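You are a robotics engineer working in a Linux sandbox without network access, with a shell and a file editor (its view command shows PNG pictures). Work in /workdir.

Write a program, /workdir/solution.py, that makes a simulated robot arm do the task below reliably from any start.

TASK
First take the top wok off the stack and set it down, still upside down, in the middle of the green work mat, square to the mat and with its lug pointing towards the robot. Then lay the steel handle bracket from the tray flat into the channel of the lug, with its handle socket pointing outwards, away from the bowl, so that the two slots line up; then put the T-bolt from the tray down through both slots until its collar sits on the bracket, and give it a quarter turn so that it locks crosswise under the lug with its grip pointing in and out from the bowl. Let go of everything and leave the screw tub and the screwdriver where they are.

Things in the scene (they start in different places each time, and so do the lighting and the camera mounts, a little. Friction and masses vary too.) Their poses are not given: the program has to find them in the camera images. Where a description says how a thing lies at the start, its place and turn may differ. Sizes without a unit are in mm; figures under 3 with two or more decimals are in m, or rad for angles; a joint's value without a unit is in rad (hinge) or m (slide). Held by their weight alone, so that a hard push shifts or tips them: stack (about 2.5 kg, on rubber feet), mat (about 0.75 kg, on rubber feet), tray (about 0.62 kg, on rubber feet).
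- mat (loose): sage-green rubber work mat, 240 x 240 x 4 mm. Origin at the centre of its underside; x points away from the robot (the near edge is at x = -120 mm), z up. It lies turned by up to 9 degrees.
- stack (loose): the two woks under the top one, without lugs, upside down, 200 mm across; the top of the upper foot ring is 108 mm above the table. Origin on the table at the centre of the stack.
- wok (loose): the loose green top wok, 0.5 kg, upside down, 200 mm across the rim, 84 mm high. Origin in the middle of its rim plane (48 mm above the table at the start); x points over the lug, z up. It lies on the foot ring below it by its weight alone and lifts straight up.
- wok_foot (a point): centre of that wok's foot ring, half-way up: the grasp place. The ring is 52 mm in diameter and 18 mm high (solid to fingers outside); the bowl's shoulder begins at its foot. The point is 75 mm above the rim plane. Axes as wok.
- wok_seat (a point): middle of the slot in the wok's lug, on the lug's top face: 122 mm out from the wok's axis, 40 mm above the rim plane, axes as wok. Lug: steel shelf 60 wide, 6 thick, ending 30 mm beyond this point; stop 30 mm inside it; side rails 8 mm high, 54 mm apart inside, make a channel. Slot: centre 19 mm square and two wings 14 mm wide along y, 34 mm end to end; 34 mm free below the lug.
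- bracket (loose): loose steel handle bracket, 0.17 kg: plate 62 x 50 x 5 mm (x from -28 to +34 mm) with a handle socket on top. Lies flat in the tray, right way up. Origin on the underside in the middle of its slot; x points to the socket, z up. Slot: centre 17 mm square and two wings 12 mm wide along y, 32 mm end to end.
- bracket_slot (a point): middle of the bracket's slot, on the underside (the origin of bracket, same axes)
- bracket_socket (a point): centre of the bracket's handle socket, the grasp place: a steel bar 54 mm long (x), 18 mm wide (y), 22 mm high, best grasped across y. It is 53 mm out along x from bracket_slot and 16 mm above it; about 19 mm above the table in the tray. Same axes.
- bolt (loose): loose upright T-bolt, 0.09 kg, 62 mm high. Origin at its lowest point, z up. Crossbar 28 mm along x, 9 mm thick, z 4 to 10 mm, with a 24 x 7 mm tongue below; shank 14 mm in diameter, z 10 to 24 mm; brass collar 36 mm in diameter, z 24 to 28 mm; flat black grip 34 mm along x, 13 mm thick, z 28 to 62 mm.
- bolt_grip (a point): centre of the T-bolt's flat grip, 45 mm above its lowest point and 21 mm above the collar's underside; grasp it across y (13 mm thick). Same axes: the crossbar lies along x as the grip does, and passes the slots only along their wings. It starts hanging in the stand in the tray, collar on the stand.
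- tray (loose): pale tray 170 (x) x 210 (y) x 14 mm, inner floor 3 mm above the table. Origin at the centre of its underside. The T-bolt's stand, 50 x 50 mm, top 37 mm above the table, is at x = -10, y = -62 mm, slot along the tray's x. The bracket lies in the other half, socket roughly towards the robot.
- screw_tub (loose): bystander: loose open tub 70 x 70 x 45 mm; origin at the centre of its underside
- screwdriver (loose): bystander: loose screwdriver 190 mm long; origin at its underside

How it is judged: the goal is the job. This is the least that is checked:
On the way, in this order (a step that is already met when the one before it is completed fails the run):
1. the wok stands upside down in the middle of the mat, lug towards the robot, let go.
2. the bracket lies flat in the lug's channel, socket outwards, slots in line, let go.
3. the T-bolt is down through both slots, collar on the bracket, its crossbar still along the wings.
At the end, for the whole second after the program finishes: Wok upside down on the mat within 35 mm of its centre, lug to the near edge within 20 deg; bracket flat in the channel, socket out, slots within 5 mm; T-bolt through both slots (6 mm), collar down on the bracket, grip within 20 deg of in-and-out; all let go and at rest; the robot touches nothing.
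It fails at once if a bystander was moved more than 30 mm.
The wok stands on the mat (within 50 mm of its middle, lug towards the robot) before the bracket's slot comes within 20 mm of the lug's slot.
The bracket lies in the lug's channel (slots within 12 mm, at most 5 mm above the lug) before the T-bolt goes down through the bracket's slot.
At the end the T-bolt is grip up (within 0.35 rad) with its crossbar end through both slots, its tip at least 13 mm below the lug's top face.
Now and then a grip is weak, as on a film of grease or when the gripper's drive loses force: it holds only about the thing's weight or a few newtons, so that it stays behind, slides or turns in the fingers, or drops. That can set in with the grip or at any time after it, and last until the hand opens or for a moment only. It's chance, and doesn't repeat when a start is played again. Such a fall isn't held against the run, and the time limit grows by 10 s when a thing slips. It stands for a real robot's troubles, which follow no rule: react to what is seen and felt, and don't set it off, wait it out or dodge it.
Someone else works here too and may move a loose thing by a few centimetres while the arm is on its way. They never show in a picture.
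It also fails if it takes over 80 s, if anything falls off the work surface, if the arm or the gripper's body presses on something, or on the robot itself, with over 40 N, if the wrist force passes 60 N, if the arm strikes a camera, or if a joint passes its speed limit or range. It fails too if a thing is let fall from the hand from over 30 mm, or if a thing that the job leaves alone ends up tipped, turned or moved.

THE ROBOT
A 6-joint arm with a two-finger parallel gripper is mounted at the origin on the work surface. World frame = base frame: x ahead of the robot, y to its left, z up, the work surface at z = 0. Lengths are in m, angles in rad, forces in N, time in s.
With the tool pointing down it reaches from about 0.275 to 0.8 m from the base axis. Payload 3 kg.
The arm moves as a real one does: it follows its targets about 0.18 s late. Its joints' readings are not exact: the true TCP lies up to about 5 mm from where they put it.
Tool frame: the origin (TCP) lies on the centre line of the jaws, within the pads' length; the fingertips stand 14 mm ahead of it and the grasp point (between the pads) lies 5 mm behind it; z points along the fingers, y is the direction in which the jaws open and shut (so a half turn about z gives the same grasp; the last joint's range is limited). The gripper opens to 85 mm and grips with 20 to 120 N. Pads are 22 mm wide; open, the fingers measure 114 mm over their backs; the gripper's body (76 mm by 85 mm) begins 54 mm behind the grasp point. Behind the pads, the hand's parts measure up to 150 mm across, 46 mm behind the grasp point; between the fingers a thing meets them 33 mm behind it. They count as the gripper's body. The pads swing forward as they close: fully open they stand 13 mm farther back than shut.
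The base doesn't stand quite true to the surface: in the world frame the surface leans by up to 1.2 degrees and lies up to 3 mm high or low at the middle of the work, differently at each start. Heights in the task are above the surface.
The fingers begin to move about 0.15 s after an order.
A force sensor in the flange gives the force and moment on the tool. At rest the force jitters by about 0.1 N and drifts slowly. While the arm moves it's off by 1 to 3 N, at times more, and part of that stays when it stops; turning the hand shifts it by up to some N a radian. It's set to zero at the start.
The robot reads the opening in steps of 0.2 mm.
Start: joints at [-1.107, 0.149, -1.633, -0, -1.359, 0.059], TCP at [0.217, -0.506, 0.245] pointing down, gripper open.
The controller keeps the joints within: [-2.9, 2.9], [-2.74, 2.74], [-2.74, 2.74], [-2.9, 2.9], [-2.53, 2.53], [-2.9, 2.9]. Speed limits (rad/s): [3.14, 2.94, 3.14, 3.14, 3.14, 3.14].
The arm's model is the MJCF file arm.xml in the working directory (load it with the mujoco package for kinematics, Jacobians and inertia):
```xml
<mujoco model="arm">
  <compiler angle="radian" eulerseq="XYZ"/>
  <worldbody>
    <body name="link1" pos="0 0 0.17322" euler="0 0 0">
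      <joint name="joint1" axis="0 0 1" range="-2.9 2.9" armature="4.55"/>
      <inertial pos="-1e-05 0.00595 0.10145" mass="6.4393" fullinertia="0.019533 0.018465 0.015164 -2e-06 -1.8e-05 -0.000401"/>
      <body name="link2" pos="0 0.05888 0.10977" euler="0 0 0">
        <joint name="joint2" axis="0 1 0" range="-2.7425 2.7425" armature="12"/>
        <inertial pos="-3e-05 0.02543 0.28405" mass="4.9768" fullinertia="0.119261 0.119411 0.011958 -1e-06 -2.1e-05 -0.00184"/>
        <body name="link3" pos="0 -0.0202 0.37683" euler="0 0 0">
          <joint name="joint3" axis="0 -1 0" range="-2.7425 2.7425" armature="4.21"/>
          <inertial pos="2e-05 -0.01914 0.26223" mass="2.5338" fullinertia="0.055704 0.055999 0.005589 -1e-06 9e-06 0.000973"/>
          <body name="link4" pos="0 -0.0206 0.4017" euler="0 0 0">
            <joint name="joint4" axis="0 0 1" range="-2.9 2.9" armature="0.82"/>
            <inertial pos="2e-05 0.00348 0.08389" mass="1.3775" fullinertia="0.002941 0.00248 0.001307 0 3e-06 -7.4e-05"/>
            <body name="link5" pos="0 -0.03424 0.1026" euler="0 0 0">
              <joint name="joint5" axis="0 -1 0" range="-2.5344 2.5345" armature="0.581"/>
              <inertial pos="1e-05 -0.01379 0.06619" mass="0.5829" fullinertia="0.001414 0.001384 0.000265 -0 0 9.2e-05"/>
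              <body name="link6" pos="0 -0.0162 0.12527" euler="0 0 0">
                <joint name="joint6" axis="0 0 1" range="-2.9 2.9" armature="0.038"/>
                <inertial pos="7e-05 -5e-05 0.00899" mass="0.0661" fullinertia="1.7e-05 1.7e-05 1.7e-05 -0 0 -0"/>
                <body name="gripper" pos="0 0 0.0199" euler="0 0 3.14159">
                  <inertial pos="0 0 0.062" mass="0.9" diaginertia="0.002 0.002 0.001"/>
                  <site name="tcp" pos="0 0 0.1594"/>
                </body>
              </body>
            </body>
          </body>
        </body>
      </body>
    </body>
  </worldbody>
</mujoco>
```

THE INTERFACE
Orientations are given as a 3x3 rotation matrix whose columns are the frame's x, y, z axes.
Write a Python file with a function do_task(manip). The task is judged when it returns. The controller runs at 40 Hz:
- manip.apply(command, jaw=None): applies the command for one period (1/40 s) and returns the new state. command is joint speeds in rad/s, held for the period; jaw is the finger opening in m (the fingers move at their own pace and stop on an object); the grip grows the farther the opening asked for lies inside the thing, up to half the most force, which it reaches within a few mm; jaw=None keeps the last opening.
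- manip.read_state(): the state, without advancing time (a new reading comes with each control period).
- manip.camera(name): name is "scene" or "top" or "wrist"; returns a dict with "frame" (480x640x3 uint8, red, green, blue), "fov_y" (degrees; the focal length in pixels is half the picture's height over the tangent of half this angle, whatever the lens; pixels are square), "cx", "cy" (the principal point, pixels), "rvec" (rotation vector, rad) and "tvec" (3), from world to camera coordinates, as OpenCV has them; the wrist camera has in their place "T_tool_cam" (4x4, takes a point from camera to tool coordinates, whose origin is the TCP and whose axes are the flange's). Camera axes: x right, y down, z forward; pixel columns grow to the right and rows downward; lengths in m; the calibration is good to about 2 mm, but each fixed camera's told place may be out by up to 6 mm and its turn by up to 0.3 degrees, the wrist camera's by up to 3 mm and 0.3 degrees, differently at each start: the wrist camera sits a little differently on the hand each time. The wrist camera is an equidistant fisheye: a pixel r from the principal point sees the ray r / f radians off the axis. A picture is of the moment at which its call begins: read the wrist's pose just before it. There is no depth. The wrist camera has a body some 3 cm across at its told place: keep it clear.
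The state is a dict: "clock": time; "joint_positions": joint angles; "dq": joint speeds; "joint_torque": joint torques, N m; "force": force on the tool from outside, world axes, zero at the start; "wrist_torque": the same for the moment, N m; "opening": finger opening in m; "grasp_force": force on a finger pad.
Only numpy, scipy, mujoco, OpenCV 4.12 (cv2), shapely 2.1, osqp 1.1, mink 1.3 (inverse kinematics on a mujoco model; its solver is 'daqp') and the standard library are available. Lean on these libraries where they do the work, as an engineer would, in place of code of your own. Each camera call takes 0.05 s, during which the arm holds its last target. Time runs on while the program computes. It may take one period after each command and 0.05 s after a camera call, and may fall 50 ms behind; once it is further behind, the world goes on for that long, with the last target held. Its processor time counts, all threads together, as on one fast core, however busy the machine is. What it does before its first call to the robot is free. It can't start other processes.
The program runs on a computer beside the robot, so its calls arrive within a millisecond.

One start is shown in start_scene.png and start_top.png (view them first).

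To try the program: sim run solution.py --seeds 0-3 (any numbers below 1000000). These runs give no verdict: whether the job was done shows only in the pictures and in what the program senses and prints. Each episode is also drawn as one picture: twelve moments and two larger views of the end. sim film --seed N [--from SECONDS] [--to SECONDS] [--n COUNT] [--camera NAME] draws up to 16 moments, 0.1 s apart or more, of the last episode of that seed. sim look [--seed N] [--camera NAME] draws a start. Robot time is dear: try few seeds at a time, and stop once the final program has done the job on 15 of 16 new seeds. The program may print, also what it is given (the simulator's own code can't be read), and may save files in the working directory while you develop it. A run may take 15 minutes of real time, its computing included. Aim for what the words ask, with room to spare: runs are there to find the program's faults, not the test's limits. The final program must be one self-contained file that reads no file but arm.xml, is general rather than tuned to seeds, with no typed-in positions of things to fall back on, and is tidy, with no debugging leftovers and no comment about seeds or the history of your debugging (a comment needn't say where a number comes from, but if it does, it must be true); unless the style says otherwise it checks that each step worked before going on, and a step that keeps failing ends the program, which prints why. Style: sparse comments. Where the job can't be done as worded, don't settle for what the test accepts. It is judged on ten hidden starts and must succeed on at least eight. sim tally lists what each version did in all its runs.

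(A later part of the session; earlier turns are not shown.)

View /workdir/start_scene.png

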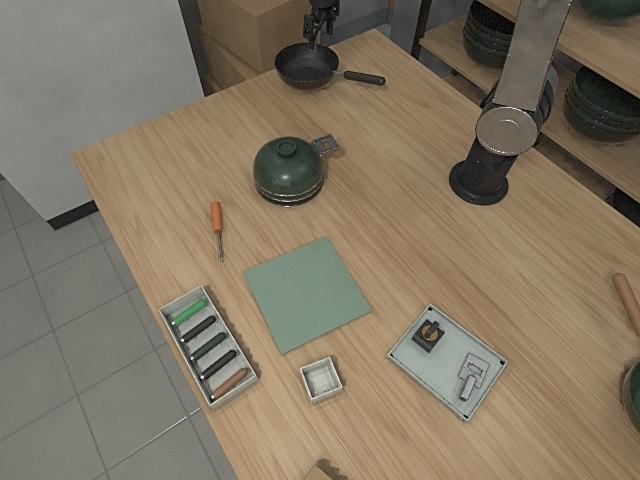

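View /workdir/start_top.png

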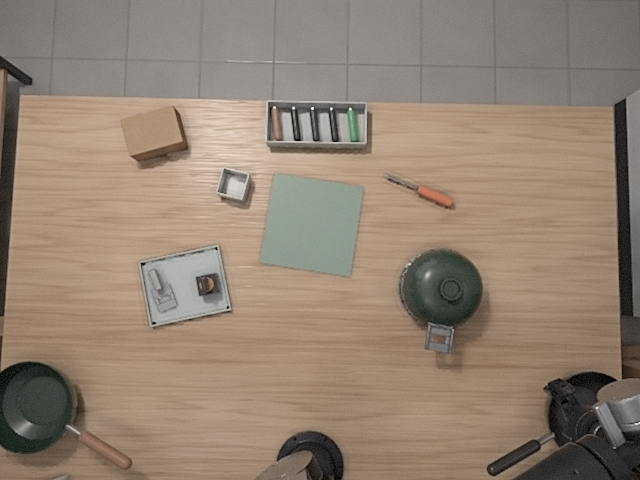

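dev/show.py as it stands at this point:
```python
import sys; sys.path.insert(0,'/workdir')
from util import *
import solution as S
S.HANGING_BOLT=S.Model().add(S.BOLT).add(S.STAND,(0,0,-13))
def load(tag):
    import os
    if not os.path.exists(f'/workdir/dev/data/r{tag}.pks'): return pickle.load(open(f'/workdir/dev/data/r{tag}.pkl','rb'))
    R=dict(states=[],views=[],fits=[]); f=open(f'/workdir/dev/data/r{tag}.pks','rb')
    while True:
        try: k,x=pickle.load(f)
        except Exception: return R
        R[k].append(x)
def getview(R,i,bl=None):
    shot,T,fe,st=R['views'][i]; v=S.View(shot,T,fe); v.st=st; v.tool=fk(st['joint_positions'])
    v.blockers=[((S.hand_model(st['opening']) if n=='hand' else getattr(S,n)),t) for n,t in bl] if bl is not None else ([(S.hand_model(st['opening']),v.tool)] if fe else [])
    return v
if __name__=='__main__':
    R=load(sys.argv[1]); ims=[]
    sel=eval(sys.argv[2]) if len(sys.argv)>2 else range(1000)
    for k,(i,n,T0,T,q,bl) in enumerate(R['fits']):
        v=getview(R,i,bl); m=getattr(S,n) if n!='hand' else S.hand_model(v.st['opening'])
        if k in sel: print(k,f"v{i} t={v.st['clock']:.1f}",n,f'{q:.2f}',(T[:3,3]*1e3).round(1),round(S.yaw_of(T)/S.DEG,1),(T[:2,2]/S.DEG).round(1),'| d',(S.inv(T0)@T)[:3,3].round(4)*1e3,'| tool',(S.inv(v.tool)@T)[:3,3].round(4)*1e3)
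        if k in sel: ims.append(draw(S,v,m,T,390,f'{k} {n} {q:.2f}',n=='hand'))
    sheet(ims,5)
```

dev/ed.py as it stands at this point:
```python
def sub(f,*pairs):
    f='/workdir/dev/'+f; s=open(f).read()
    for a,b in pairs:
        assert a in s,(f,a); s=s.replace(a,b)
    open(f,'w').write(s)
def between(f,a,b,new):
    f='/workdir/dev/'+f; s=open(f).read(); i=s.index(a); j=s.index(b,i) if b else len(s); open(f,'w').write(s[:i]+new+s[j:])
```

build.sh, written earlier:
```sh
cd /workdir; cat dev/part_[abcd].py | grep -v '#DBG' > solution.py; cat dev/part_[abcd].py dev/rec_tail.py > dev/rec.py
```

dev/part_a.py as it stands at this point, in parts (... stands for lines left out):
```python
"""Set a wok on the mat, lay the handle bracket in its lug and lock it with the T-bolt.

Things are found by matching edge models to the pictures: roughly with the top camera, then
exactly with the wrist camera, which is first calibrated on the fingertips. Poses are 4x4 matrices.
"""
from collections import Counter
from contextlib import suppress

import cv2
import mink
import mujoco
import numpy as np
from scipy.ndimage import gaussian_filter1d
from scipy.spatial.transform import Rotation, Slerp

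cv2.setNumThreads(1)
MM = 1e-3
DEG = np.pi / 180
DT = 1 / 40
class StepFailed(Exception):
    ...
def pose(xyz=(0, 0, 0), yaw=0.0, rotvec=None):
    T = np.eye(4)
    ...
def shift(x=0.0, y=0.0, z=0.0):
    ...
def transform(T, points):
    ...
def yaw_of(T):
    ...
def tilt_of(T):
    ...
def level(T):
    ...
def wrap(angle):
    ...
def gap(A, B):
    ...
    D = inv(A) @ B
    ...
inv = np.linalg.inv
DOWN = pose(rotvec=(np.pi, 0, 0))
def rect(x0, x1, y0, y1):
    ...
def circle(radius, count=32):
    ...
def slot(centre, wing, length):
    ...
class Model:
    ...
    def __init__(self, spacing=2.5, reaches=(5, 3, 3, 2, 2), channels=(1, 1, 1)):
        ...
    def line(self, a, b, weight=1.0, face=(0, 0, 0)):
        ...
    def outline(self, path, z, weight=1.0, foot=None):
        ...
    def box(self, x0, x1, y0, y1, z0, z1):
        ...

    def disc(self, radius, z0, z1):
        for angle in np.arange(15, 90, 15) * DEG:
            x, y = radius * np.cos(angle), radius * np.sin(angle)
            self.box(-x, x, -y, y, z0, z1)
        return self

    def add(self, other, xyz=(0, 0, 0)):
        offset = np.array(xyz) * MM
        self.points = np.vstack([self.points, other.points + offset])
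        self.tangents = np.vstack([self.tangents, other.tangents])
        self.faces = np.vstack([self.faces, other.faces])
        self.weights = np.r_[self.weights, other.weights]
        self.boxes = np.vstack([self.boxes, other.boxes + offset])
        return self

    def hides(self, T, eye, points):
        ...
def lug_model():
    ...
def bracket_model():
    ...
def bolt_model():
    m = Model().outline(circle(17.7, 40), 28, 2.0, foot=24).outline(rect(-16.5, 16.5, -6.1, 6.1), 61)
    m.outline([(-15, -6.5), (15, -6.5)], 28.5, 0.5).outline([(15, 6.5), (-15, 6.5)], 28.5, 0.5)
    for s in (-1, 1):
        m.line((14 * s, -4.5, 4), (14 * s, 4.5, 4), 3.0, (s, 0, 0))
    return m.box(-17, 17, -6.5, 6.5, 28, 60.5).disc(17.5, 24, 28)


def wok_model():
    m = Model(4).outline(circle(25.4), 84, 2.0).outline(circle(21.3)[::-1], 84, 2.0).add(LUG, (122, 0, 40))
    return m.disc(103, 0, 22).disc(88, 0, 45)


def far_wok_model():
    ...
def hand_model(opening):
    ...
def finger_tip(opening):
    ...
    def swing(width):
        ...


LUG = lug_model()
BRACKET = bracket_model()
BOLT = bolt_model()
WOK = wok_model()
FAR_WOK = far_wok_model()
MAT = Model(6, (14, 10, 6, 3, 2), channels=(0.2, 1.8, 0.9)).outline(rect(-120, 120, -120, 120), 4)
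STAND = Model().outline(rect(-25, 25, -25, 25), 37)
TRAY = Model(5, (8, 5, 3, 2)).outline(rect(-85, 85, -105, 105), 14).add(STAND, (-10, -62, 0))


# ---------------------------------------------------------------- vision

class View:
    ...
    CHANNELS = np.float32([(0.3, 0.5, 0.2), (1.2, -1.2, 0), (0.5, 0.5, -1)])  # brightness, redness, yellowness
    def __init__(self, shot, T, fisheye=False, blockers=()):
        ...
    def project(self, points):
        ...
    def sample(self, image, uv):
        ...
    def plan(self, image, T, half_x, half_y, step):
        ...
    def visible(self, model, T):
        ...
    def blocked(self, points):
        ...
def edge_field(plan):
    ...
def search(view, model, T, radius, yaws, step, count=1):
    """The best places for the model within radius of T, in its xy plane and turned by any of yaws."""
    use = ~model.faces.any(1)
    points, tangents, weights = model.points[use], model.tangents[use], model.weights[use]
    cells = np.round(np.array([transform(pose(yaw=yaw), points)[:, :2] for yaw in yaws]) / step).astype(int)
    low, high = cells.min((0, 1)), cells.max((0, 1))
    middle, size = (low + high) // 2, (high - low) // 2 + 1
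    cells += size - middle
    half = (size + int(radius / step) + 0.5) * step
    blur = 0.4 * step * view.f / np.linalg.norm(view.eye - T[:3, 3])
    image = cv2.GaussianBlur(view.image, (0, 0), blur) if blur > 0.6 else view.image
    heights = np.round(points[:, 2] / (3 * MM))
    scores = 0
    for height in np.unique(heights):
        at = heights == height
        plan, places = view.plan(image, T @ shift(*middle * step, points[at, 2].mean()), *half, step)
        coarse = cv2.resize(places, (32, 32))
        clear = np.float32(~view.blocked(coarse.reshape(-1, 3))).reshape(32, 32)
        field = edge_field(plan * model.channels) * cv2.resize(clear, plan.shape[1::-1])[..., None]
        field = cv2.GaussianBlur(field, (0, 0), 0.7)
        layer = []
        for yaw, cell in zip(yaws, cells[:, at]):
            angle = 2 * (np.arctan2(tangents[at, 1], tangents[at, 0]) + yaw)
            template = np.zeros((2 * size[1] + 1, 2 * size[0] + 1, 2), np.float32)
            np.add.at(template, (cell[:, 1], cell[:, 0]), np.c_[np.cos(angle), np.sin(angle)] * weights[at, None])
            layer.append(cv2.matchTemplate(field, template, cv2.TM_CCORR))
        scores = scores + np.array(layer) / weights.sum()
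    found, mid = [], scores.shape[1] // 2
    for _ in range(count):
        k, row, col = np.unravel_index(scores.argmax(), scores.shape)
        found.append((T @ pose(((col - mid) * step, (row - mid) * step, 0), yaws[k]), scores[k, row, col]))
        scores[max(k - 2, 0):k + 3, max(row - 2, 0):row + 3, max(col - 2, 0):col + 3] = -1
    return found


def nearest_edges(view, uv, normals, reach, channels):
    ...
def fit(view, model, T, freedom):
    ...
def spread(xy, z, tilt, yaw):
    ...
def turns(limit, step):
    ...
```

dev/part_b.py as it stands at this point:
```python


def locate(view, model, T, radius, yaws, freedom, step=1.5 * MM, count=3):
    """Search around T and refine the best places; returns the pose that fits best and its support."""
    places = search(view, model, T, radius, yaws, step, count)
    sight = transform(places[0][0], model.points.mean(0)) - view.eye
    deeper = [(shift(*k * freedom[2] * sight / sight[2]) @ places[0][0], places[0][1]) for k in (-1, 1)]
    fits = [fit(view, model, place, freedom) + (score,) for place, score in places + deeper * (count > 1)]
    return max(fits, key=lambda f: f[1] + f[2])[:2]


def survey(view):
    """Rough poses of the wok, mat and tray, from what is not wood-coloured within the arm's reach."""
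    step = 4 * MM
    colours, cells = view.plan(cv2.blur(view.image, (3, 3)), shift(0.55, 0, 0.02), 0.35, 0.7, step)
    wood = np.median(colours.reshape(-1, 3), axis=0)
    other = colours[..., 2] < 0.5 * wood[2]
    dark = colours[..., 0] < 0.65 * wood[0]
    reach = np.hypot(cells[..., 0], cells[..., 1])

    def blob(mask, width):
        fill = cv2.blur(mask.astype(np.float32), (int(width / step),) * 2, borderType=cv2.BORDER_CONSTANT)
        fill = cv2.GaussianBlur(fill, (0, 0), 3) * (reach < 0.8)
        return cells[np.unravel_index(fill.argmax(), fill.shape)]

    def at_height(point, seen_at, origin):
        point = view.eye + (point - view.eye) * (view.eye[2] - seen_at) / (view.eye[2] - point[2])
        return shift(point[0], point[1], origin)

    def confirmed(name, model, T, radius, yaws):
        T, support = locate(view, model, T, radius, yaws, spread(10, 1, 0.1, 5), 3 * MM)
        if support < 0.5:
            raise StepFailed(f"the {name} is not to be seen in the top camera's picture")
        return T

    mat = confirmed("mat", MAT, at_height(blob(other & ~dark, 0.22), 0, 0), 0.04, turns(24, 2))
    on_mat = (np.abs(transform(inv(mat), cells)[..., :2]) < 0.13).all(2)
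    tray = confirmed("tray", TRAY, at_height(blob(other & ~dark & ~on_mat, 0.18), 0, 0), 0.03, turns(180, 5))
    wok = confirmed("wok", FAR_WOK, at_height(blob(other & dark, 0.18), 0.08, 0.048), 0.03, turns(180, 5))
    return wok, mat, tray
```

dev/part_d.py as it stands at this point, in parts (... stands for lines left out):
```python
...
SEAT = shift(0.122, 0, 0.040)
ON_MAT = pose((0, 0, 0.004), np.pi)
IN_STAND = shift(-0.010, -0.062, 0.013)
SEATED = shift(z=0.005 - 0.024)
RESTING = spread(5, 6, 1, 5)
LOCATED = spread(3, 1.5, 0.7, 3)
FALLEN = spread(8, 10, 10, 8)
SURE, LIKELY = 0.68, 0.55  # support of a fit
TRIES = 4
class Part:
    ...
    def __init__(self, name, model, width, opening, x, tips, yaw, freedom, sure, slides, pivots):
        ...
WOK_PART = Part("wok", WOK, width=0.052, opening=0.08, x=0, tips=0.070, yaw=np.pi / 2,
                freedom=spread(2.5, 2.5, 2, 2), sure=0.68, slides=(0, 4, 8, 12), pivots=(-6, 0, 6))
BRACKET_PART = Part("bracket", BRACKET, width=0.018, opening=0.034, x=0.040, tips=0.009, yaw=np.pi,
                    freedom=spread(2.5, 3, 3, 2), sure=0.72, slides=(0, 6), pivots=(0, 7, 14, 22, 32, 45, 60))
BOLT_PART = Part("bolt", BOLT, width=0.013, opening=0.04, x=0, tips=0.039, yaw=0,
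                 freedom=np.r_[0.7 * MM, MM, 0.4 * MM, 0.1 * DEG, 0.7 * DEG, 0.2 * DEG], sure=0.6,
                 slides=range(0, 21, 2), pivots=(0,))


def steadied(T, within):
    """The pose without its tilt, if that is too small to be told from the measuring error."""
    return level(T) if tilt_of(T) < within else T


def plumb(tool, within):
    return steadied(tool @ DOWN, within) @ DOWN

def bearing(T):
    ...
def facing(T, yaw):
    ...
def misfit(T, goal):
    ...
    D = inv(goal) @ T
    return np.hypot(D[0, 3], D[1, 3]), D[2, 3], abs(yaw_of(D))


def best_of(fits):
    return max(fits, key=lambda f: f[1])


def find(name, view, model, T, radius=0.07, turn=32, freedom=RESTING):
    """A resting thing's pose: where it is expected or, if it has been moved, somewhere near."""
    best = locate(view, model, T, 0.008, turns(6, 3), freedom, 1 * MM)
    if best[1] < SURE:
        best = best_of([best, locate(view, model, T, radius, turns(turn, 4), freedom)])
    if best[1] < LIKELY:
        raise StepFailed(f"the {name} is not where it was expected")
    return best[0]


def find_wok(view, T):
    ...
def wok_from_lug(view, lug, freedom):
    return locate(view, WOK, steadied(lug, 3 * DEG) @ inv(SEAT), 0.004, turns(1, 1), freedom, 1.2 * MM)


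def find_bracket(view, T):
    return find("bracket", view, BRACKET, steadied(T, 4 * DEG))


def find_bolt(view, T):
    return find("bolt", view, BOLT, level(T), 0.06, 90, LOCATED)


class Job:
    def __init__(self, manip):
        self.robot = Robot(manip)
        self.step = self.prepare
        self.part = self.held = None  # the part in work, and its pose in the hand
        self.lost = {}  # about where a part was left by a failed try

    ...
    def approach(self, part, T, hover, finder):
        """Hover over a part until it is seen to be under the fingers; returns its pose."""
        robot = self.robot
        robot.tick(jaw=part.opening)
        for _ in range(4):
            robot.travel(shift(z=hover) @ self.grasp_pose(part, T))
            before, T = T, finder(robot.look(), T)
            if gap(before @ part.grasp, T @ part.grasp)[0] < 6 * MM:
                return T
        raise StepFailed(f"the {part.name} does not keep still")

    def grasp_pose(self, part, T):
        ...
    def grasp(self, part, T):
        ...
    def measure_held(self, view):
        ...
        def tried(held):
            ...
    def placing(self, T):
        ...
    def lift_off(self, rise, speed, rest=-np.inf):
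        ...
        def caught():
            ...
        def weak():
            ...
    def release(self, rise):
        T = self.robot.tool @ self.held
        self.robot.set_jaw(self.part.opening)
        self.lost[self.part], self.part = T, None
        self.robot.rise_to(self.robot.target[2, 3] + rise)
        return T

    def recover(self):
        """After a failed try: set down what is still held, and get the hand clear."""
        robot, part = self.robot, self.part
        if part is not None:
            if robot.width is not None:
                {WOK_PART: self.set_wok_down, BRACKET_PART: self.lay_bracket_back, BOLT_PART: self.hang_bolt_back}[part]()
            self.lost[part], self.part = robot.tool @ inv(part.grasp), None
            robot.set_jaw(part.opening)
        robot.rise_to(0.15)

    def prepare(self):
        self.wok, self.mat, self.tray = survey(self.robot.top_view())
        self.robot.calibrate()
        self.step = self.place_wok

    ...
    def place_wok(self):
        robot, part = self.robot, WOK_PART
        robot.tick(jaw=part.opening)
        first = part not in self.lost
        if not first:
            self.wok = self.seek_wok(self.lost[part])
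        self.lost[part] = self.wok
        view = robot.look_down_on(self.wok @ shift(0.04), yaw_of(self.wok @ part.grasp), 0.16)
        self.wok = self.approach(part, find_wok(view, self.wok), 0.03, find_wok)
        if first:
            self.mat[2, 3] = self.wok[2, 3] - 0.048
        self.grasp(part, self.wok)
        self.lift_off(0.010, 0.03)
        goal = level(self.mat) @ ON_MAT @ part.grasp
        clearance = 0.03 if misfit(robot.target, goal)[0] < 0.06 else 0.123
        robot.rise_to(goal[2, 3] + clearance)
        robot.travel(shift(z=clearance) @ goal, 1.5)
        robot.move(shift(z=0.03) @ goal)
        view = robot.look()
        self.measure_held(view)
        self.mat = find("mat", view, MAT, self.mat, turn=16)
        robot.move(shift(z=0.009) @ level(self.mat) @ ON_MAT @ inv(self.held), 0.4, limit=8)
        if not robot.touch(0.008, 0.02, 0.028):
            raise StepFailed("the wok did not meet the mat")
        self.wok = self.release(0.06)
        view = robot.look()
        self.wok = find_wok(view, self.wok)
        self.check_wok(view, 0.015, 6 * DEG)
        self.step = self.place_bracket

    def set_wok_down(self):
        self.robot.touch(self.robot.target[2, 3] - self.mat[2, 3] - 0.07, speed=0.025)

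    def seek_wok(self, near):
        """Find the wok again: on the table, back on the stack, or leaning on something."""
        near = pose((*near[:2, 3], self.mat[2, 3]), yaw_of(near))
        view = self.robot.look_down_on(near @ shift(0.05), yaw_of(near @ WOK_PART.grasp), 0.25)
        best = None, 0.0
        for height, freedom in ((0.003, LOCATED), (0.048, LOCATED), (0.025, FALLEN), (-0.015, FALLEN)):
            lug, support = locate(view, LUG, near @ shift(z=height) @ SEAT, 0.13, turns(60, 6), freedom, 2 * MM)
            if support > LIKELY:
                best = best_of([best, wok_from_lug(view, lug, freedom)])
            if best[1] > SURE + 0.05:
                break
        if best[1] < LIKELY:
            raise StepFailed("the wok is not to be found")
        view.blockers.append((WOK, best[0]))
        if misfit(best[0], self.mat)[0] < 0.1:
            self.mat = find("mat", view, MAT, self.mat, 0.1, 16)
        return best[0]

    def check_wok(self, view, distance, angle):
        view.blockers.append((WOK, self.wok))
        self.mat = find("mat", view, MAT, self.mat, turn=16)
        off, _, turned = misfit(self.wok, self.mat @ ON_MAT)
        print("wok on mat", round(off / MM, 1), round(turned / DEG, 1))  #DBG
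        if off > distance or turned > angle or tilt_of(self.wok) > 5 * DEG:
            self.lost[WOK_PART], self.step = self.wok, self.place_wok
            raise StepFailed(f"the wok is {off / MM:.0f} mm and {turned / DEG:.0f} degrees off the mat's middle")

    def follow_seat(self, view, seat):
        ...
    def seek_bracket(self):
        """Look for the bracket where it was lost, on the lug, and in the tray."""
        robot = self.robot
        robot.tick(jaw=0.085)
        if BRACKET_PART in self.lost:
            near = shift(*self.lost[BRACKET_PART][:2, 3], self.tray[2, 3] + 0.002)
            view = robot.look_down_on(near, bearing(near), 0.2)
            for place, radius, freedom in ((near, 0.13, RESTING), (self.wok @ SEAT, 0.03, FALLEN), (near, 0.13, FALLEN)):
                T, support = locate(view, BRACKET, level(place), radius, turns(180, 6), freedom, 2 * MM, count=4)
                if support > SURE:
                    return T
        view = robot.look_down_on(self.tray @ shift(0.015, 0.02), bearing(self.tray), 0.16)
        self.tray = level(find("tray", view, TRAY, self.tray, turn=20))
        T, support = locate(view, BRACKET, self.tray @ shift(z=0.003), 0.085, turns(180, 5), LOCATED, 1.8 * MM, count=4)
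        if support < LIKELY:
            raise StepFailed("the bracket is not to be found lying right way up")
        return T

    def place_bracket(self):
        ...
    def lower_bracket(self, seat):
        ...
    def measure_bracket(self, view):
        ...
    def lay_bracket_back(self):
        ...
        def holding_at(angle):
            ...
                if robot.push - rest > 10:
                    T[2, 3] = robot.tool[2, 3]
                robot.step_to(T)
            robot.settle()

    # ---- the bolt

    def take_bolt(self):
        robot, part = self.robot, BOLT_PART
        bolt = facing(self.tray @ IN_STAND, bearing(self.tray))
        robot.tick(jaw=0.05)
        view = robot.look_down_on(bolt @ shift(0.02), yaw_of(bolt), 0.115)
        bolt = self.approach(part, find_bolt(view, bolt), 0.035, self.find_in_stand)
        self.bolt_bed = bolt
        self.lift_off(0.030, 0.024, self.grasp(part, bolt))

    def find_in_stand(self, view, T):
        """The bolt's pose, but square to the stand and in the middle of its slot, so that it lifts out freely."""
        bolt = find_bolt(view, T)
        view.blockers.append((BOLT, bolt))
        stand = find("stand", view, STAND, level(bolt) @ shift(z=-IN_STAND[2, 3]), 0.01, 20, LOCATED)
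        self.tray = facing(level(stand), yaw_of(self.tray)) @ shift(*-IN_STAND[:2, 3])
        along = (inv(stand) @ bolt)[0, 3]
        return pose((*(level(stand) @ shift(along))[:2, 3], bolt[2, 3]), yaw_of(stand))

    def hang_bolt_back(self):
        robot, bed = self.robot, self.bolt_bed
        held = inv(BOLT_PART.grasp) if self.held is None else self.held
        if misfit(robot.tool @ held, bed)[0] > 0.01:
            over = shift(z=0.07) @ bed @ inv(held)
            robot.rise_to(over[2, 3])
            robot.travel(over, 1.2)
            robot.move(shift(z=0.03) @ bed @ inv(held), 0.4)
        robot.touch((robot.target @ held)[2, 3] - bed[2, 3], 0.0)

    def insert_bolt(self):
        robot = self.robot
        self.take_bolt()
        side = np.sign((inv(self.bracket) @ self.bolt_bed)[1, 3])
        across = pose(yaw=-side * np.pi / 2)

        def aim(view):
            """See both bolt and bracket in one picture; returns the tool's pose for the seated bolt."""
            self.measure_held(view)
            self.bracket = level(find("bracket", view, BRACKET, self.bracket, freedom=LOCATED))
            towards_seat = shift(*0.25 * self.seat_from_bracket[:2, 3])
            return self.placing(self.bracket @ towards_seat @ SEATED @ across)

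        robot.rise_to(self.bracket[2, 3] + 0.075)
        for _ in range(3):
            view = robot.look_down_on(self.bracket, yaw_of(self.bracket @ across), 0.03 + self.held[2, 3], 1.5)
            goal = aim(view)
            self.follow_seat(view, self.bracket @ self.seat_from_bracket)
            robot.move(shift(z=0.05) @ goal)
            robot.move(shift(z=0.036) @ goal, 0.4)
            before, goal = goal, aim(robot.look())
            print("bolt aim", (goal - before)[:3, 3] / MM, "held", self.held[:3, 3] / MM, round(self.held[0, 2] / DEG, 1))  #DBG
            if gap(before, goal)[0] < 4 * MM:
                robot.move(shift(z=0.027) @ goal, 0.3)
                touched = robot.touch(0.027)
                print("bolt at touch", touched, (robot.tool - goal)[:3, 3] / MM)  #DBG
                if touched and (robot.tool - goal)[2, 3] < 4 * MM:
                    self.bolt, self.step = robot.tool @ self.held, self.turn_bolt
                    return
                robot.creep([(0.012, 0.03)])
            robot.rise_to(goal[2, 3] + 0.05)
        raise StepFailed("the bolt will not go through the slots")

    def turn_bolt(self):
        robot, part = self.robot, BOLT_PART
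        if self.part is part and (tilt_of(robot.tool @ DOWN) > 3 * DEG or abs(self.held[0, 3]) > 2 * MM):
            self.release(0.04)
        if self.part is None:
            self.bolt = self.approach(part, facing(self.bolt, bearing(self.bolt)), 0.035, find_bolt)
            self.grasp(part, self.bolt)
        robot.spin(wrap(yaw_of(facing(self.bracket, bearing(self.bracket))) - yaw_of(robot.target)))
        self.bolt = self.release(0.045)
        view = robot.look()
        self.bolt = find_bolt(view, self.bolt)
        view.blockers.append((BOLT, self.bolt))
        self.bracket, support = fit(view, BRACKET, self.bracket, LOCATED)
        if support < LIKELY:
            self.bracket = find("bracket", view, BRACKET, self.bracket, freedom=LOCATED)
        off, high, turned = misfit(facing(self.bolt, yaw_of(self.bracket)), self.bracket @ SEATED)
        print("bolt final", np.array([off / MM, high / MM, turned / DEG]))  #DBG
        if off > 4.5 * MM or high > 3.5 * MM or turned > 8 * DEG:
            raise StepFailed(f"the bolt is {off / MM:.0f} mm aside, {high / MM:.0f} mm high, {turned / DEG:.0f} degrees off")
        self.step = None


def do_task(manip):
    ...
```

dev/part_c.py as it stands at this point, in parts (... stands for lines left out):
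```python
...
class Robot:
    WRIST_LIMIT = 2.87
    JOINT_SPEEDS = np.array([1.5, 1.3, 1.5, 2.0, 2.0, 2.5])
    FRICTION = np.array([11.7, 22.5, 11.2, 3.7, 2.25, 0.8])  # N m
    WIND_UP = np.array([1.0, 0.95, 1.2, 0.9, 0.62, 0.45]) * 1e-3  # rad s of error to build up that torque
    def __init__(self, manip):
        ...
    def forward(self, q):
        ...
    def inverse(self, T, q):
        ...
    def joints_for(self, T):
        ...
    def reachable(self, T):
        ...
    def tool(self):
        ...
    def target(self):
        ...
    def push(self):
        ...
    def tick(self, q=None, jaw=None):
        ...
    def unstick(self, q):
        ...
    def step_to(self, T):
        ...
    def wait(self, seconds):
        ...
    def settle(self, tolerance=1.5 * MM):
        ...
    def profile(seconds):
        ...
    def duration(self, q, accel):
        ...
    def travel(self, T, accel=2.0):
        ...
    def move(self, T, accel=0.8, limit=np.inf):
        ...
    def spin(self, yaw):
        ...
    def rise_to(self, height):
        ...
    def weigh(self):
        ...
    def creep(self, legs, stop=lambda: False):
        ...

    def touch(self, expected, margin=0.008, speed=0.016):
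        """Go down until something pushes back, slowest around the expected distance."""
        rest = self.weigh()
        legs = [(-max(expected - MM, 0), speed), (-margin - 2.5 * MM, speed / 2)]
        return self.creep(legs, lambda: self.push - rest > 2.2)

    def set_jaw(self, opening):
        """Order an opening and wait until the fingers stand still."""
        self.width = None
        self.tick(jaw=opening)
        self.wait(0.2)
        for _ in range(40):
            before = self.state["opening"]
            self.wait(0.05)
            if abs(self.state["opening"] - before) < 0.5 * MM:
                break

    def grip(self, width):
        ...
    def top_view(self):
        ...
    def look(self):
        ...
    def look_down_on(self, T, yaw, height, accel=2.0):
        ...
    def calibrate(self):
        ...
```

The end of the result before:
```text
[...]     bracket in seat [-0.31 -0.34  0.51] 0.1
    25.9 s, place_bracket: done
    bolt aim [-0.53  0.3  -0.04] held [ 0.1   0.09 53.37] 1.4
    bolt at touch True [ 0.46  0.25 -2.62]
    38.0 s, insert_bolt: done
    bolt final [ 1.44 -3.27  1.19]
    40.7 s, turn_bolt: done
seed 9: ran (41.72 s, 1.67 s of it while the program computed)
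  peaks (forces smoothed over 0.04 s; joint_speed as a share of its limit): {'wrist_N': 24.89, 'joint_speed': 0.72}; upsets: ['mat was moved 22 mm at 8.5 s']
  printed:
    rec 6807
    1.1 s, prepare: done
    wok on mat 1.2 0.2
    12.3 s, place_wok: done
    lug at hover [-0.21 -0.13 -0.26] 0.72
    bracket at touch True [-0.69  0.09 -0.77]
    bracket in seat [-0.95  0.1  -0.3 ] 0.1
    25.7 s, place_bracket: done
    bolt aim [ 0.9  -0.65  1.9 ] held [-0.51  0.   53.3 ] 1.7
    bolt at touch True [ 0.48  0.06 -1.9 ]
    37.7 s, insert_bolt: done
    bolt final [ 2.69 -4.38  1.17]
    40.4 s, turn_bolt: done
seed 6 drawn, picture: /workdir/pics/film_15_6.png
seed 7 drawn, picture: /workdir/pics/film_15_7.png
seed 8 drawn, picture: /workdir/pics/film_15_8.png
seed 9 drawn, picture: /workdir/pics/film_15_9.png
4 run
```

```bash
cd /workdir; cat dev/rec.py > dev/e3.py; cat >> dev/e3.py <<'E'
def _do0(manip):
    job=Job(manip); r=job.robot; job.prepare()
    view=r.look_down_on(job.tray@shift(.015,.02),bearing(job.tray),.16); job.tray=level(find("tray",view,TRAY,job.tray,turn=20))
    job.take_bolt(); r.rise_to(.12)
    goal=pose((.36,0,.125),1.5)@DOWN; start,end=r.q,r.joints_for(goal); r.width=None
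    for s in r.profile(r.duration(end,1.5)):
        r.tick(start+s*(end-start),.0135 if s>.6 else None)
    near=shift(*r.tool[:2,3],job.tray[2,3]); print(near[:3,3]); r.tick(jaw=.085); r.wait(.5)
    r.look_down_on(near,0,.2); r.look_down_on(near,0,.1); r.top_view()
E
sim run dev/e3.py --seeds 10-11
```

```text
seed 10: ran (14.77 s, 1.14 s of it while the program computed)
  peaks (forces smoothed over 0.04 s; joint_speed as a share of its limit): {'wrist_N': 9.38, 'joint_speed': 0.72}
  printed:
    rec 0275
    [ 0.37 -0.01 -0.  ]
seed 11: ran (13.82 s, 0.59 s of it while the program computed)
  peaks (forces smoothed over 0.04 s; joint_speed as a share of its limit): {'wrist_N': 9.93, 'joint_speed': 0.72}
  printed:
    rec 3693
    [ 0.37 -0.01 -0.  ]
seed 10 drawn, picture: /workdir/pics/film_17_10.png
seed 11 drawn, picture: /workdir/pics/film_17_11.png
2 run
```

```bash
cd /workdir/dev; python - <<'E'
from show import *
ims=[]
for tag in ('0275','3693'):
    R=load(tag); ims+=[v[0]['frame'][...,::-1] for v in R['views'][-3:]]
sheet(ims,3)
E
```

View /workdir/m.png

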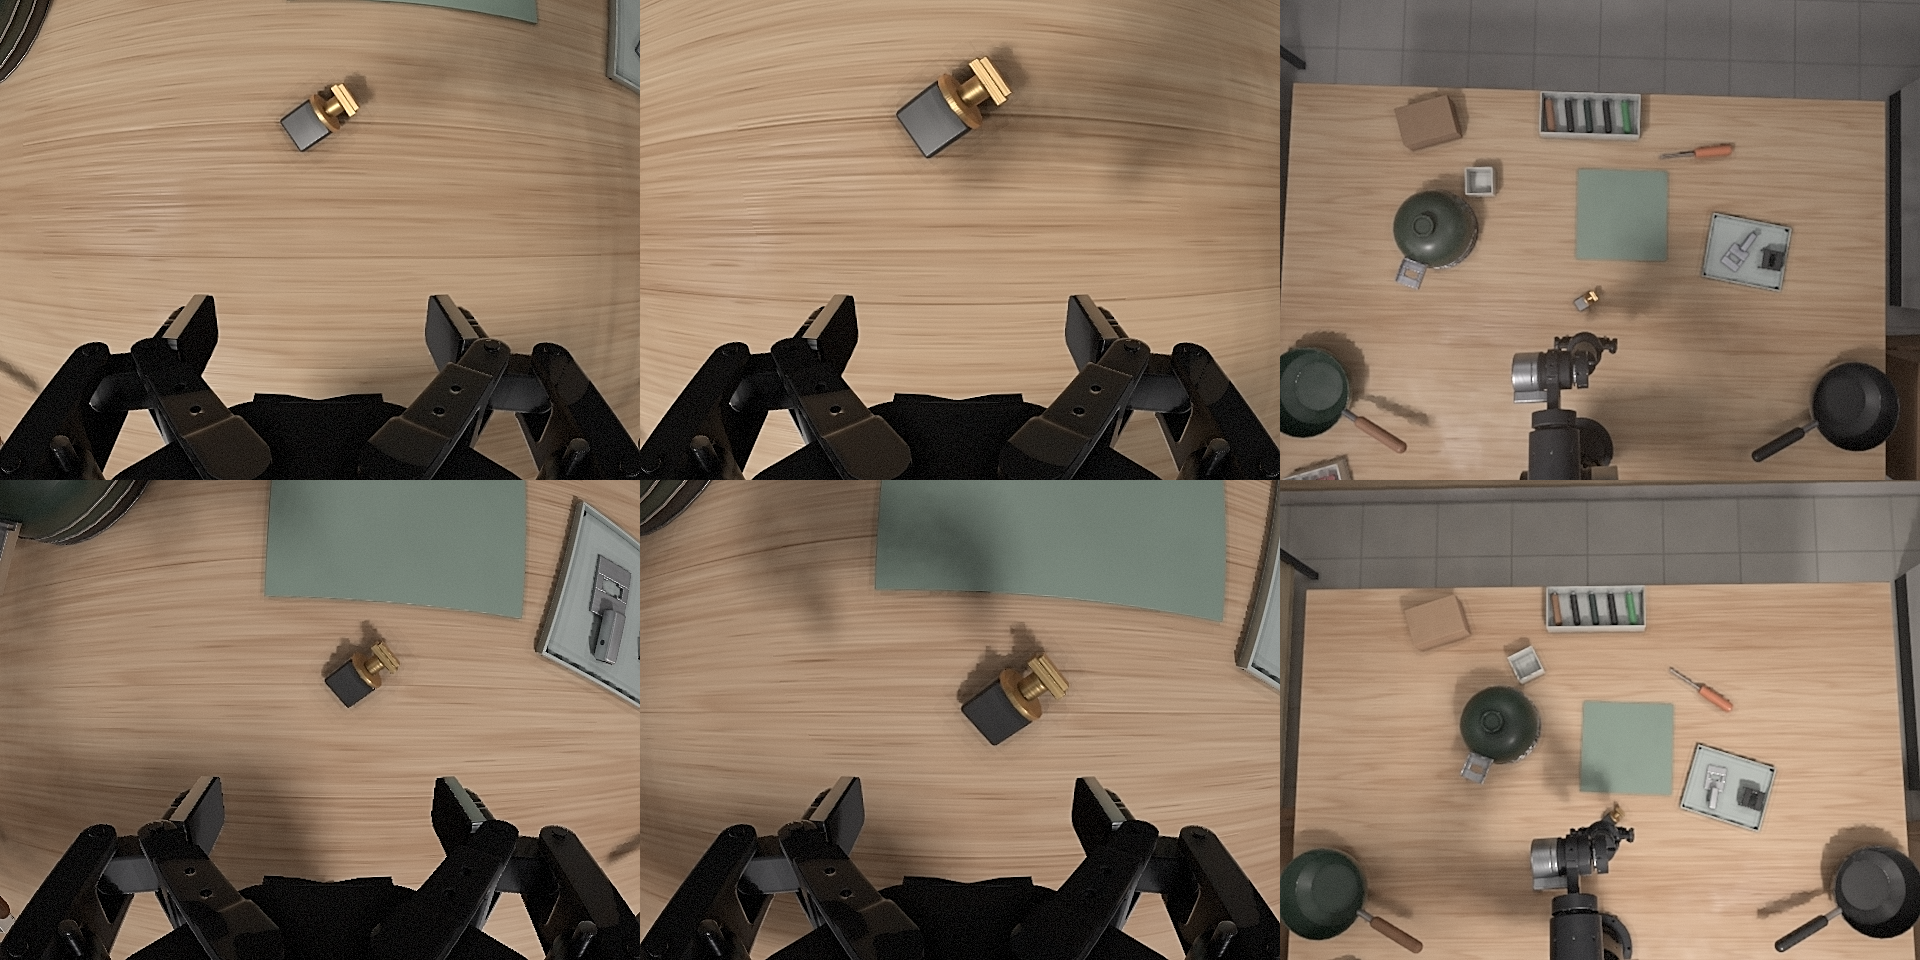

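```bash
cd /workdir/dev; python - <<'E'
from ed import *
sub('part_a.py',
('''    def add(self, other, xyz=(0, 0, 0)):
        offset = np.array(xyz) * MM
''','''    def placed(self, T):
        self.points = transform(T, self.points)
        self.tangents, self.faces = self.tangents @ T[:3, :3].T, self.faces @ T[:3, :3].T
        return self

    def add(self, other, xyz):
        offset = np.array(xyz) * MM
'''),
('''def wok_model():''','''def lying(angle):
    """The bolt's pose when it lies on its collar, its tip that far up from straight down and pointing along x."""
    height = 0.0177 * np.sin(angle) + 0.002 * abs(np.cos(angle))
    return shift(z=height) @ pose(rotvec=(0, -angle, 0)) @ pose((0, 0, -0.026), -np.pi / 2)


def lying_bolt_model(angle):
    """The edges that show from above; the bolt's y axis then points upwards."""
    m = Model(2)
    paths = [(5.5, [(-16.8, 30), (-16.8, 61.5), (16.8, 61.5), (16.8, 30)]), (0, [(-7, 11), (-7, 20)]),
             (0, [(7, 11), (7, 20)]), (4.5, rect(-14, 14, 4, 10)), (3.5, [(-12, 4), (-12, 0), (12, 0), (12, 4)])]
    for y, path in paths:
        for (x0, z0), (x1, z1) in zip(path[:-1], path[1:]):
            m.line((x0, y, z0), (x1, y, z1), 2.0 if z0 > 28 else 1.0)
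    return m.outline(circle(17.7)[:17], 24).outline(circle(17.7)[:17], 28).placed(lying(angle))


def wok_model():'''),
("heights = np.round(points[:, 2] / (3 * MM))","heights = np.round(points[:, 2] / max(3 * MM, 3 * step))"),
("from scipy.ndimage import gaussian_filter1d","from scipy.ndimage import distance_transform_edt, gaussian_filter1d"),
("from contextlib import suppress\n",""),
("MAT = Model(6","GRIP_DOWN, TIP_DOWN = 108.7 * DEG, 59 * DEG  # the two ways in which the bolt comes to lie\nBOLT_GRIP_DOWN, BOLT_TIP_DOWN = lying_bolt_model(GRIP_DOWN), lying_bolt_model(TIP_DOWN)\nMAT = Model(6"))
sub('part_b.py',
('''"""Rough poses of the wok, mat and tray, from what is not wood-coloured within the arm's reach."""''','''"""Rough poses of the wok, mat and tray, and a clear strip of table, from what is not wood-coloured."""'''),
("shift(0.55, 0, 0.02), 0.35, 0.7, step)","shift(0.5, 0, 0.02), 0.4, 0.7, step)"),
("* (reach < 0.8)","* (reach > 0.275) * (reach < 0.8)"),
('''    return wok, mat, tray
''','''    in_work = (np.abs(transform(inv(mat @ shift(-0.1)), cells)[..., :2]) < (0.13, 0.06)).all(2)
    room = distance_transform_edt(~(other | dark | in_work)) * step

    def clearance(strip):
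        points = transform(strip, np.outer(np.linspace(-0.18, 0.18, 13), (1, 0, 0)))
        col, row = np.round((points - cells[0, 0])[:, :2].T / step).astype(int)
        return room[row, np.maximum(col, 0)].min()

    strips = [pose(yaw=a) @ pose((r, 0, 0), np.pi / 2) for a in turns(55, 5) for r in (0.32, 0.36, 0.4, 0.45, 0.5)]
    return wok, mat, tray, max(strips, key=clearance)
'''))
sub('part_d.py',
("self.wok, self.mat, self.tray = survey","self.wok, self.mat, self.tray, self.clear_strip = survey"),
('''

def steadied''','''FALLEN_BOLTS = {angle: Part("bolt", model, width=0.034, opening=0.05, x=x, tips=tips, yaw=0,
                            freedom=spread(2, 2, 2, 1), sure=0.55, slides=(0, 4), pivots=(-10, 0, 10))
                for angle, model, x, tips in ((GRIP_DOWN, BOLT_GRIP_DOWN, -0.021, 0.005),
                                              (TIP_DOWN, BOLT_TIP_DOWN, -0.024, 0.019))}


def steadied'''),
('''                {WOK_PART: self.set_wok_down, BRACKET_PART: self.lay_bracket_back, BOLT_PART: self.hang_bolt_back}[part]()
            self.lost[part], self.part = robot.tool @ inv(part.grasp), None
''','''                {BRACKET_PART: self.lay_bracket_back, BOLT_PART: self.put_bolt_back}.get(part, self.set_down)()
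            self.lost[part.name], self.part = robot.tool @ inv(part.grasp), None
'''),
('''        robot.rise_to(0.15)
''','''        robot.rise_to(0.15)

    def set_down(self):
        self.robot.touch(self.robot.target[2, 3] - self.part.grasp[2, 3] - self.mat[2, 3], 0.015, 0.025)
'''),
('''    def set_wok_down(self):
        self.robot.touch(self.robot.target[2, 3] - self.mat[2, 3] - 0.07, speed=0.025)

''',''),
("self.lost[self.part], self.part = T, None","self.lost[self.part.name], self.part = T, None"),
("first = part not in self.lost",'first = "wok" not in self.lost'),
("self.seek_wok(self.lost[part])",'self.seek_wok(self.lost["wok"])'),
("self.lost[part] = self.wok",'self.lost["wok"] = self.wok'),
("self.lost[WOK_PART], self.step",'self.lost["wok"], self.step'),
("if BRACKET_PART in self.lost:",'if "bracket" in self.lost:'),
("self.lost[BRACKET_PART]",'self.lost["bracket"]'),
("hang_bolt_back","put_bolt_back"),
("# about where a part was left by a failed try","# by name, about where the hand last left a part"),
)
between('part_d.py','    def take_bolt(self):','    def find_in_stand','''    def seek_bolt(self):
        """The pose of the bolt, upright: in its stand or wherever it has got to. A fallen bolt is stood up."""
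        robot = self.robot
        robot.tick(jaw=0.05)
        in_stand = facing(self.tray @ IN_STAND, bearing(self.tray))
        lost = self.lost.get("bolt", in_stand)
        floor = shift(*lost[:2, 3], (self.tray[2, 3] + self.mat[2, 3]) / 2)
        for place in (in_stand, self.bracket @ SEATED, self.bracket):
            if misfit(lost, place)[0] < 0.03:
                place = facing(place, bearing(place))
                view = robot.look_down_on(place @ shift(0.02), yaw_of(place), 0.115)
                with suppress(StepFailed):
                    return find_bolt(view, place, SURE - 0.05)
        view = robot.look_down_on(floor, bearing(floor), 0.2)
        models = {0: BOLT, **{angle: part.model for angle, part in FALLEN_BOLTS.items()}}
        T, support, angle = best_of(locate(view, model, floor, 0.12, turns(180, 8), RESTING, 2 * MM, count=4) + (angle,)
                                    for angle, model in models.items())
        if support < LIKELY:
            raise StepFailed("the bolt is not to be found")
        return self.stand_bolt_up(T, angle) if angle else T

    def stand_bolt_up(self, T, angle):
        """Take the lying bolt to the clear strip and set it on its tip by tilting the hand."""
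        robot, part = self.robot, FALLEN_BOLTS[angle]

        def find_lying(view, T):
            return level(find("fallen bolt", view, part.model, level(T), 0.03))

        T = self.approach(part, T, 0.07, find_lying)
        self.grasp(part, T)
        self.lift_off(0.012, 0.03)
        spot = shift(z=T[2, 3]) @ self.clear_strip
        robot.rise_to(0.115)
        robot.travel(shift(z=0.115 - (spot @ part.grasp)[2, 3]) @ spot @ part.grasp, 1.5)
        if angle > TIP_DOWN:
            # One tilt can't turn it far enough: lay it down and grasp it anew with the hand leaning the other way.
            robot.move(shift(z=0.018) @ spot @ part.grasp, limit=8)
            robot.touch(0.014, 0.02, 0.03)
            spot = level(self.release(0.05))
            slant = shift(-0.015, 0, 0.012) @ pose(rotvec=(0, TIP_DOWN - angle, 0)) @ DOWN @ shift(z=-finger_tip(part.width))
            robot.move(spot @ slant @ shift(z=-0.04))
            spot = level(find("fallen bolt", robot.look(), part.model, spot, 0.02, 12))
            robot.move(spot @ slant, 0.3, limit=8)
            self.part, self.held = part, inv(slant)
            robot.grip(part.width)
            robot.creep([(0.01, 0.03)])
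            robot.rise_to(0.08)
        upright = spot @ pose(yaw=-np.pi / 2)
        standing = upright @ inv(self.held @ lying(angle))
        robot.move(shift(z=0.04) @ standing)
        robot.move(shift(z=0.014) @ standing, 0.4, limit=6)
        if not robot.touch(0.01, 0.02, 0.016):
            raise StepFailed("the bolt did not meet the table")
        robot.ease_off()
        upright = level(robot.tool @ self.held @ lying(angle))
        self.release(0)
        robot.move(robot.target @ shift(z=-0.045))
        robot.rise_to(0.15)
        upright = facing(upright, bearing(upright) + np.pi / 4)
        return find_bolt(robot.look_down_on(upright @ shift(0.04), yaw_of(upright), 0.13), upright, SURE - 0.05, RESTING)

''')
sub('part_a.py',("from collections import Counter\n","from collections import Counter\nfrom contextlib import suppress\n"))
sub('part_d.py',
('''turn=32, freedom=RESTING):''','''turn=32, freedom=RESTING, least=LIKELY):'''),
("    if best[1] < LIKELY:\n        raise StepFailed(f\"the {name} is not where","    if best[1] < least:\n        raise StepFailed(f\"the {name} is not where"),
('''def find_bolt(view, T):
    return find("bolt", view, BOLT, level(T), 0.06, 90, LOCATED)''','''def find_bolt(view, T, least=LIKELY, freedom=LOCATED):
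    return find("bolt", view, BOLT, level(T), 0.06, 90, freedom, least)'''),
('''        robot = self.robot
        self.take_bolt()
''','''        robot, part = self.robot, BOLT_PART
        bolt = self.seek_bolt()
        off, high, _ = misfit(bolt, self.bracket @ SEATED)
        if off < 5 * MM and high < 5 * MM:
            self.bolt, self.step = bolt, self.turn_bolt
            return
        in_stand = bolt[2, 3] > self.tray[2, 3] + 0.006 and misfit(bolt, self.tray @ IN_STAND)[0] < 0.07
        self.bolt_bed = self.approach(part, bolt, 0.035, self.find_in_stand if in_stand else find_bolt)
        self.lift_off(0.030 if in_stand else 0.012, 0.024, self.grasp(part, self.bolt_bed))
'''),
("        robot.rise_to(self.bracket[2, 3] + 0.075)\n","        robot.rise_to(self.bracket[2, 3] + (0.075 if in_stand else 0.105))\n"),
("if touched and (robot.tool - goal)[2, 3] < 4 * MM:","if touched and (robot.tool - goal)[2, 3] < 5 * MM:"),
('''            goal = aim(view)
            self.follow_seat(view, self.bracket @ self.seat_from_bracket)
''','''            goal = aim(view)
            self.check_bracket(view)
'''),
('''            self.bracket = level(find("bracket", view, BRACKET, self.bracket, freedom=LOCATED))
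            towards''','''            self.see_bracket(view)
            towards'''),
('''    def insert_bolt(self):''','''    def see_bracket(self, view):
        try:
            self.bracket = level(find("bracket", view, BRACKET, self.bracket, freedom=LOCATED))
        except StepFailed:
            self.step = self.place_bracket
            raise

    def check_bracket(self, view):
        """If the bracket has been moved, see that the lug has gone with it."""
        seat = self.bracket @ self.seat_from_bracket
        if misfit(seat, self.wok @ SEAT)[0] > 4 * MM:
            view.blockers.append((BRACKET, self.bracket))
            seat = level(find("lug", view, LUG, seat, freedom=LOCATED))
            self.seat_from_bracket = inv(self.bracket) @ seat
            self.follow_seat(view, seat)
            if misfit(self.bracket, seat)[0] > 3.5 * MM:
                self.step = self.place_bracket
                raise StepFailed("the bracket has slid out of line with the lug")

    def insert_bolt(self):'''))
sub('part_c.py',('''    def set_jaw(self''','''    def ease_off(self):
        """Take the pressure off a thing that has just been set down."""
        self.unstick(self.inverse(shift(z=0.01) @ self.target, self.q))
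        self.wait(0.3)

    def set_jaw(self'''))
E
sh build.sh; cat > t9.py <<'E'
from show import *
ims=[]
for tag in ('0275','3693'):
    R=load(tag); v=getview(R,0); print(ps(S,S.survey(v)[3]))
    for i in (-3,-2):
        v=getview(R,i)
        for n in ('BOLT','BOLT_GRIP_DOWN','BOLT_TIP_DOWN'):
            t=time.time(); T,q=S.locate(v,getattr(S,n),S.shift(.37,-.01,-.003),.12,S.turns(180,8),S.RESTING,.002,4); print(n,round(q,2),ps(S,T),round(time.time()-t,2))
            if n!='BOLT': ims.append(draw(S,v,getattr(S,n),T,400))
sheet(ims,4)
for tag in ('7045','7645','4248','0659','1859','6229','7814','6807'):
    w,m,t,s=S.survey(getview(load(tag),0)); print(w[:2,3],m[:2,3],t[:2,3],s[:2,3])
E
OMP_NUM_THREADS=1 python t9.py
```

View /workdir/m.png

```text
Traceback (most recent call last):
  File "/workdir/dev/t9.py", line 1, in <module>
    from show import *
  File "/workdir/dev/show.py", line 4, in <module>
    S.HANGING_BOLT=S.Model().add(S.BOLT).add(S.STAND,(0,0,-13))
                   ~~~~~~~~~~~~~^^^^^^^^
TypeError: Model.add() missing 1 required positional argument: 'xyz'
```

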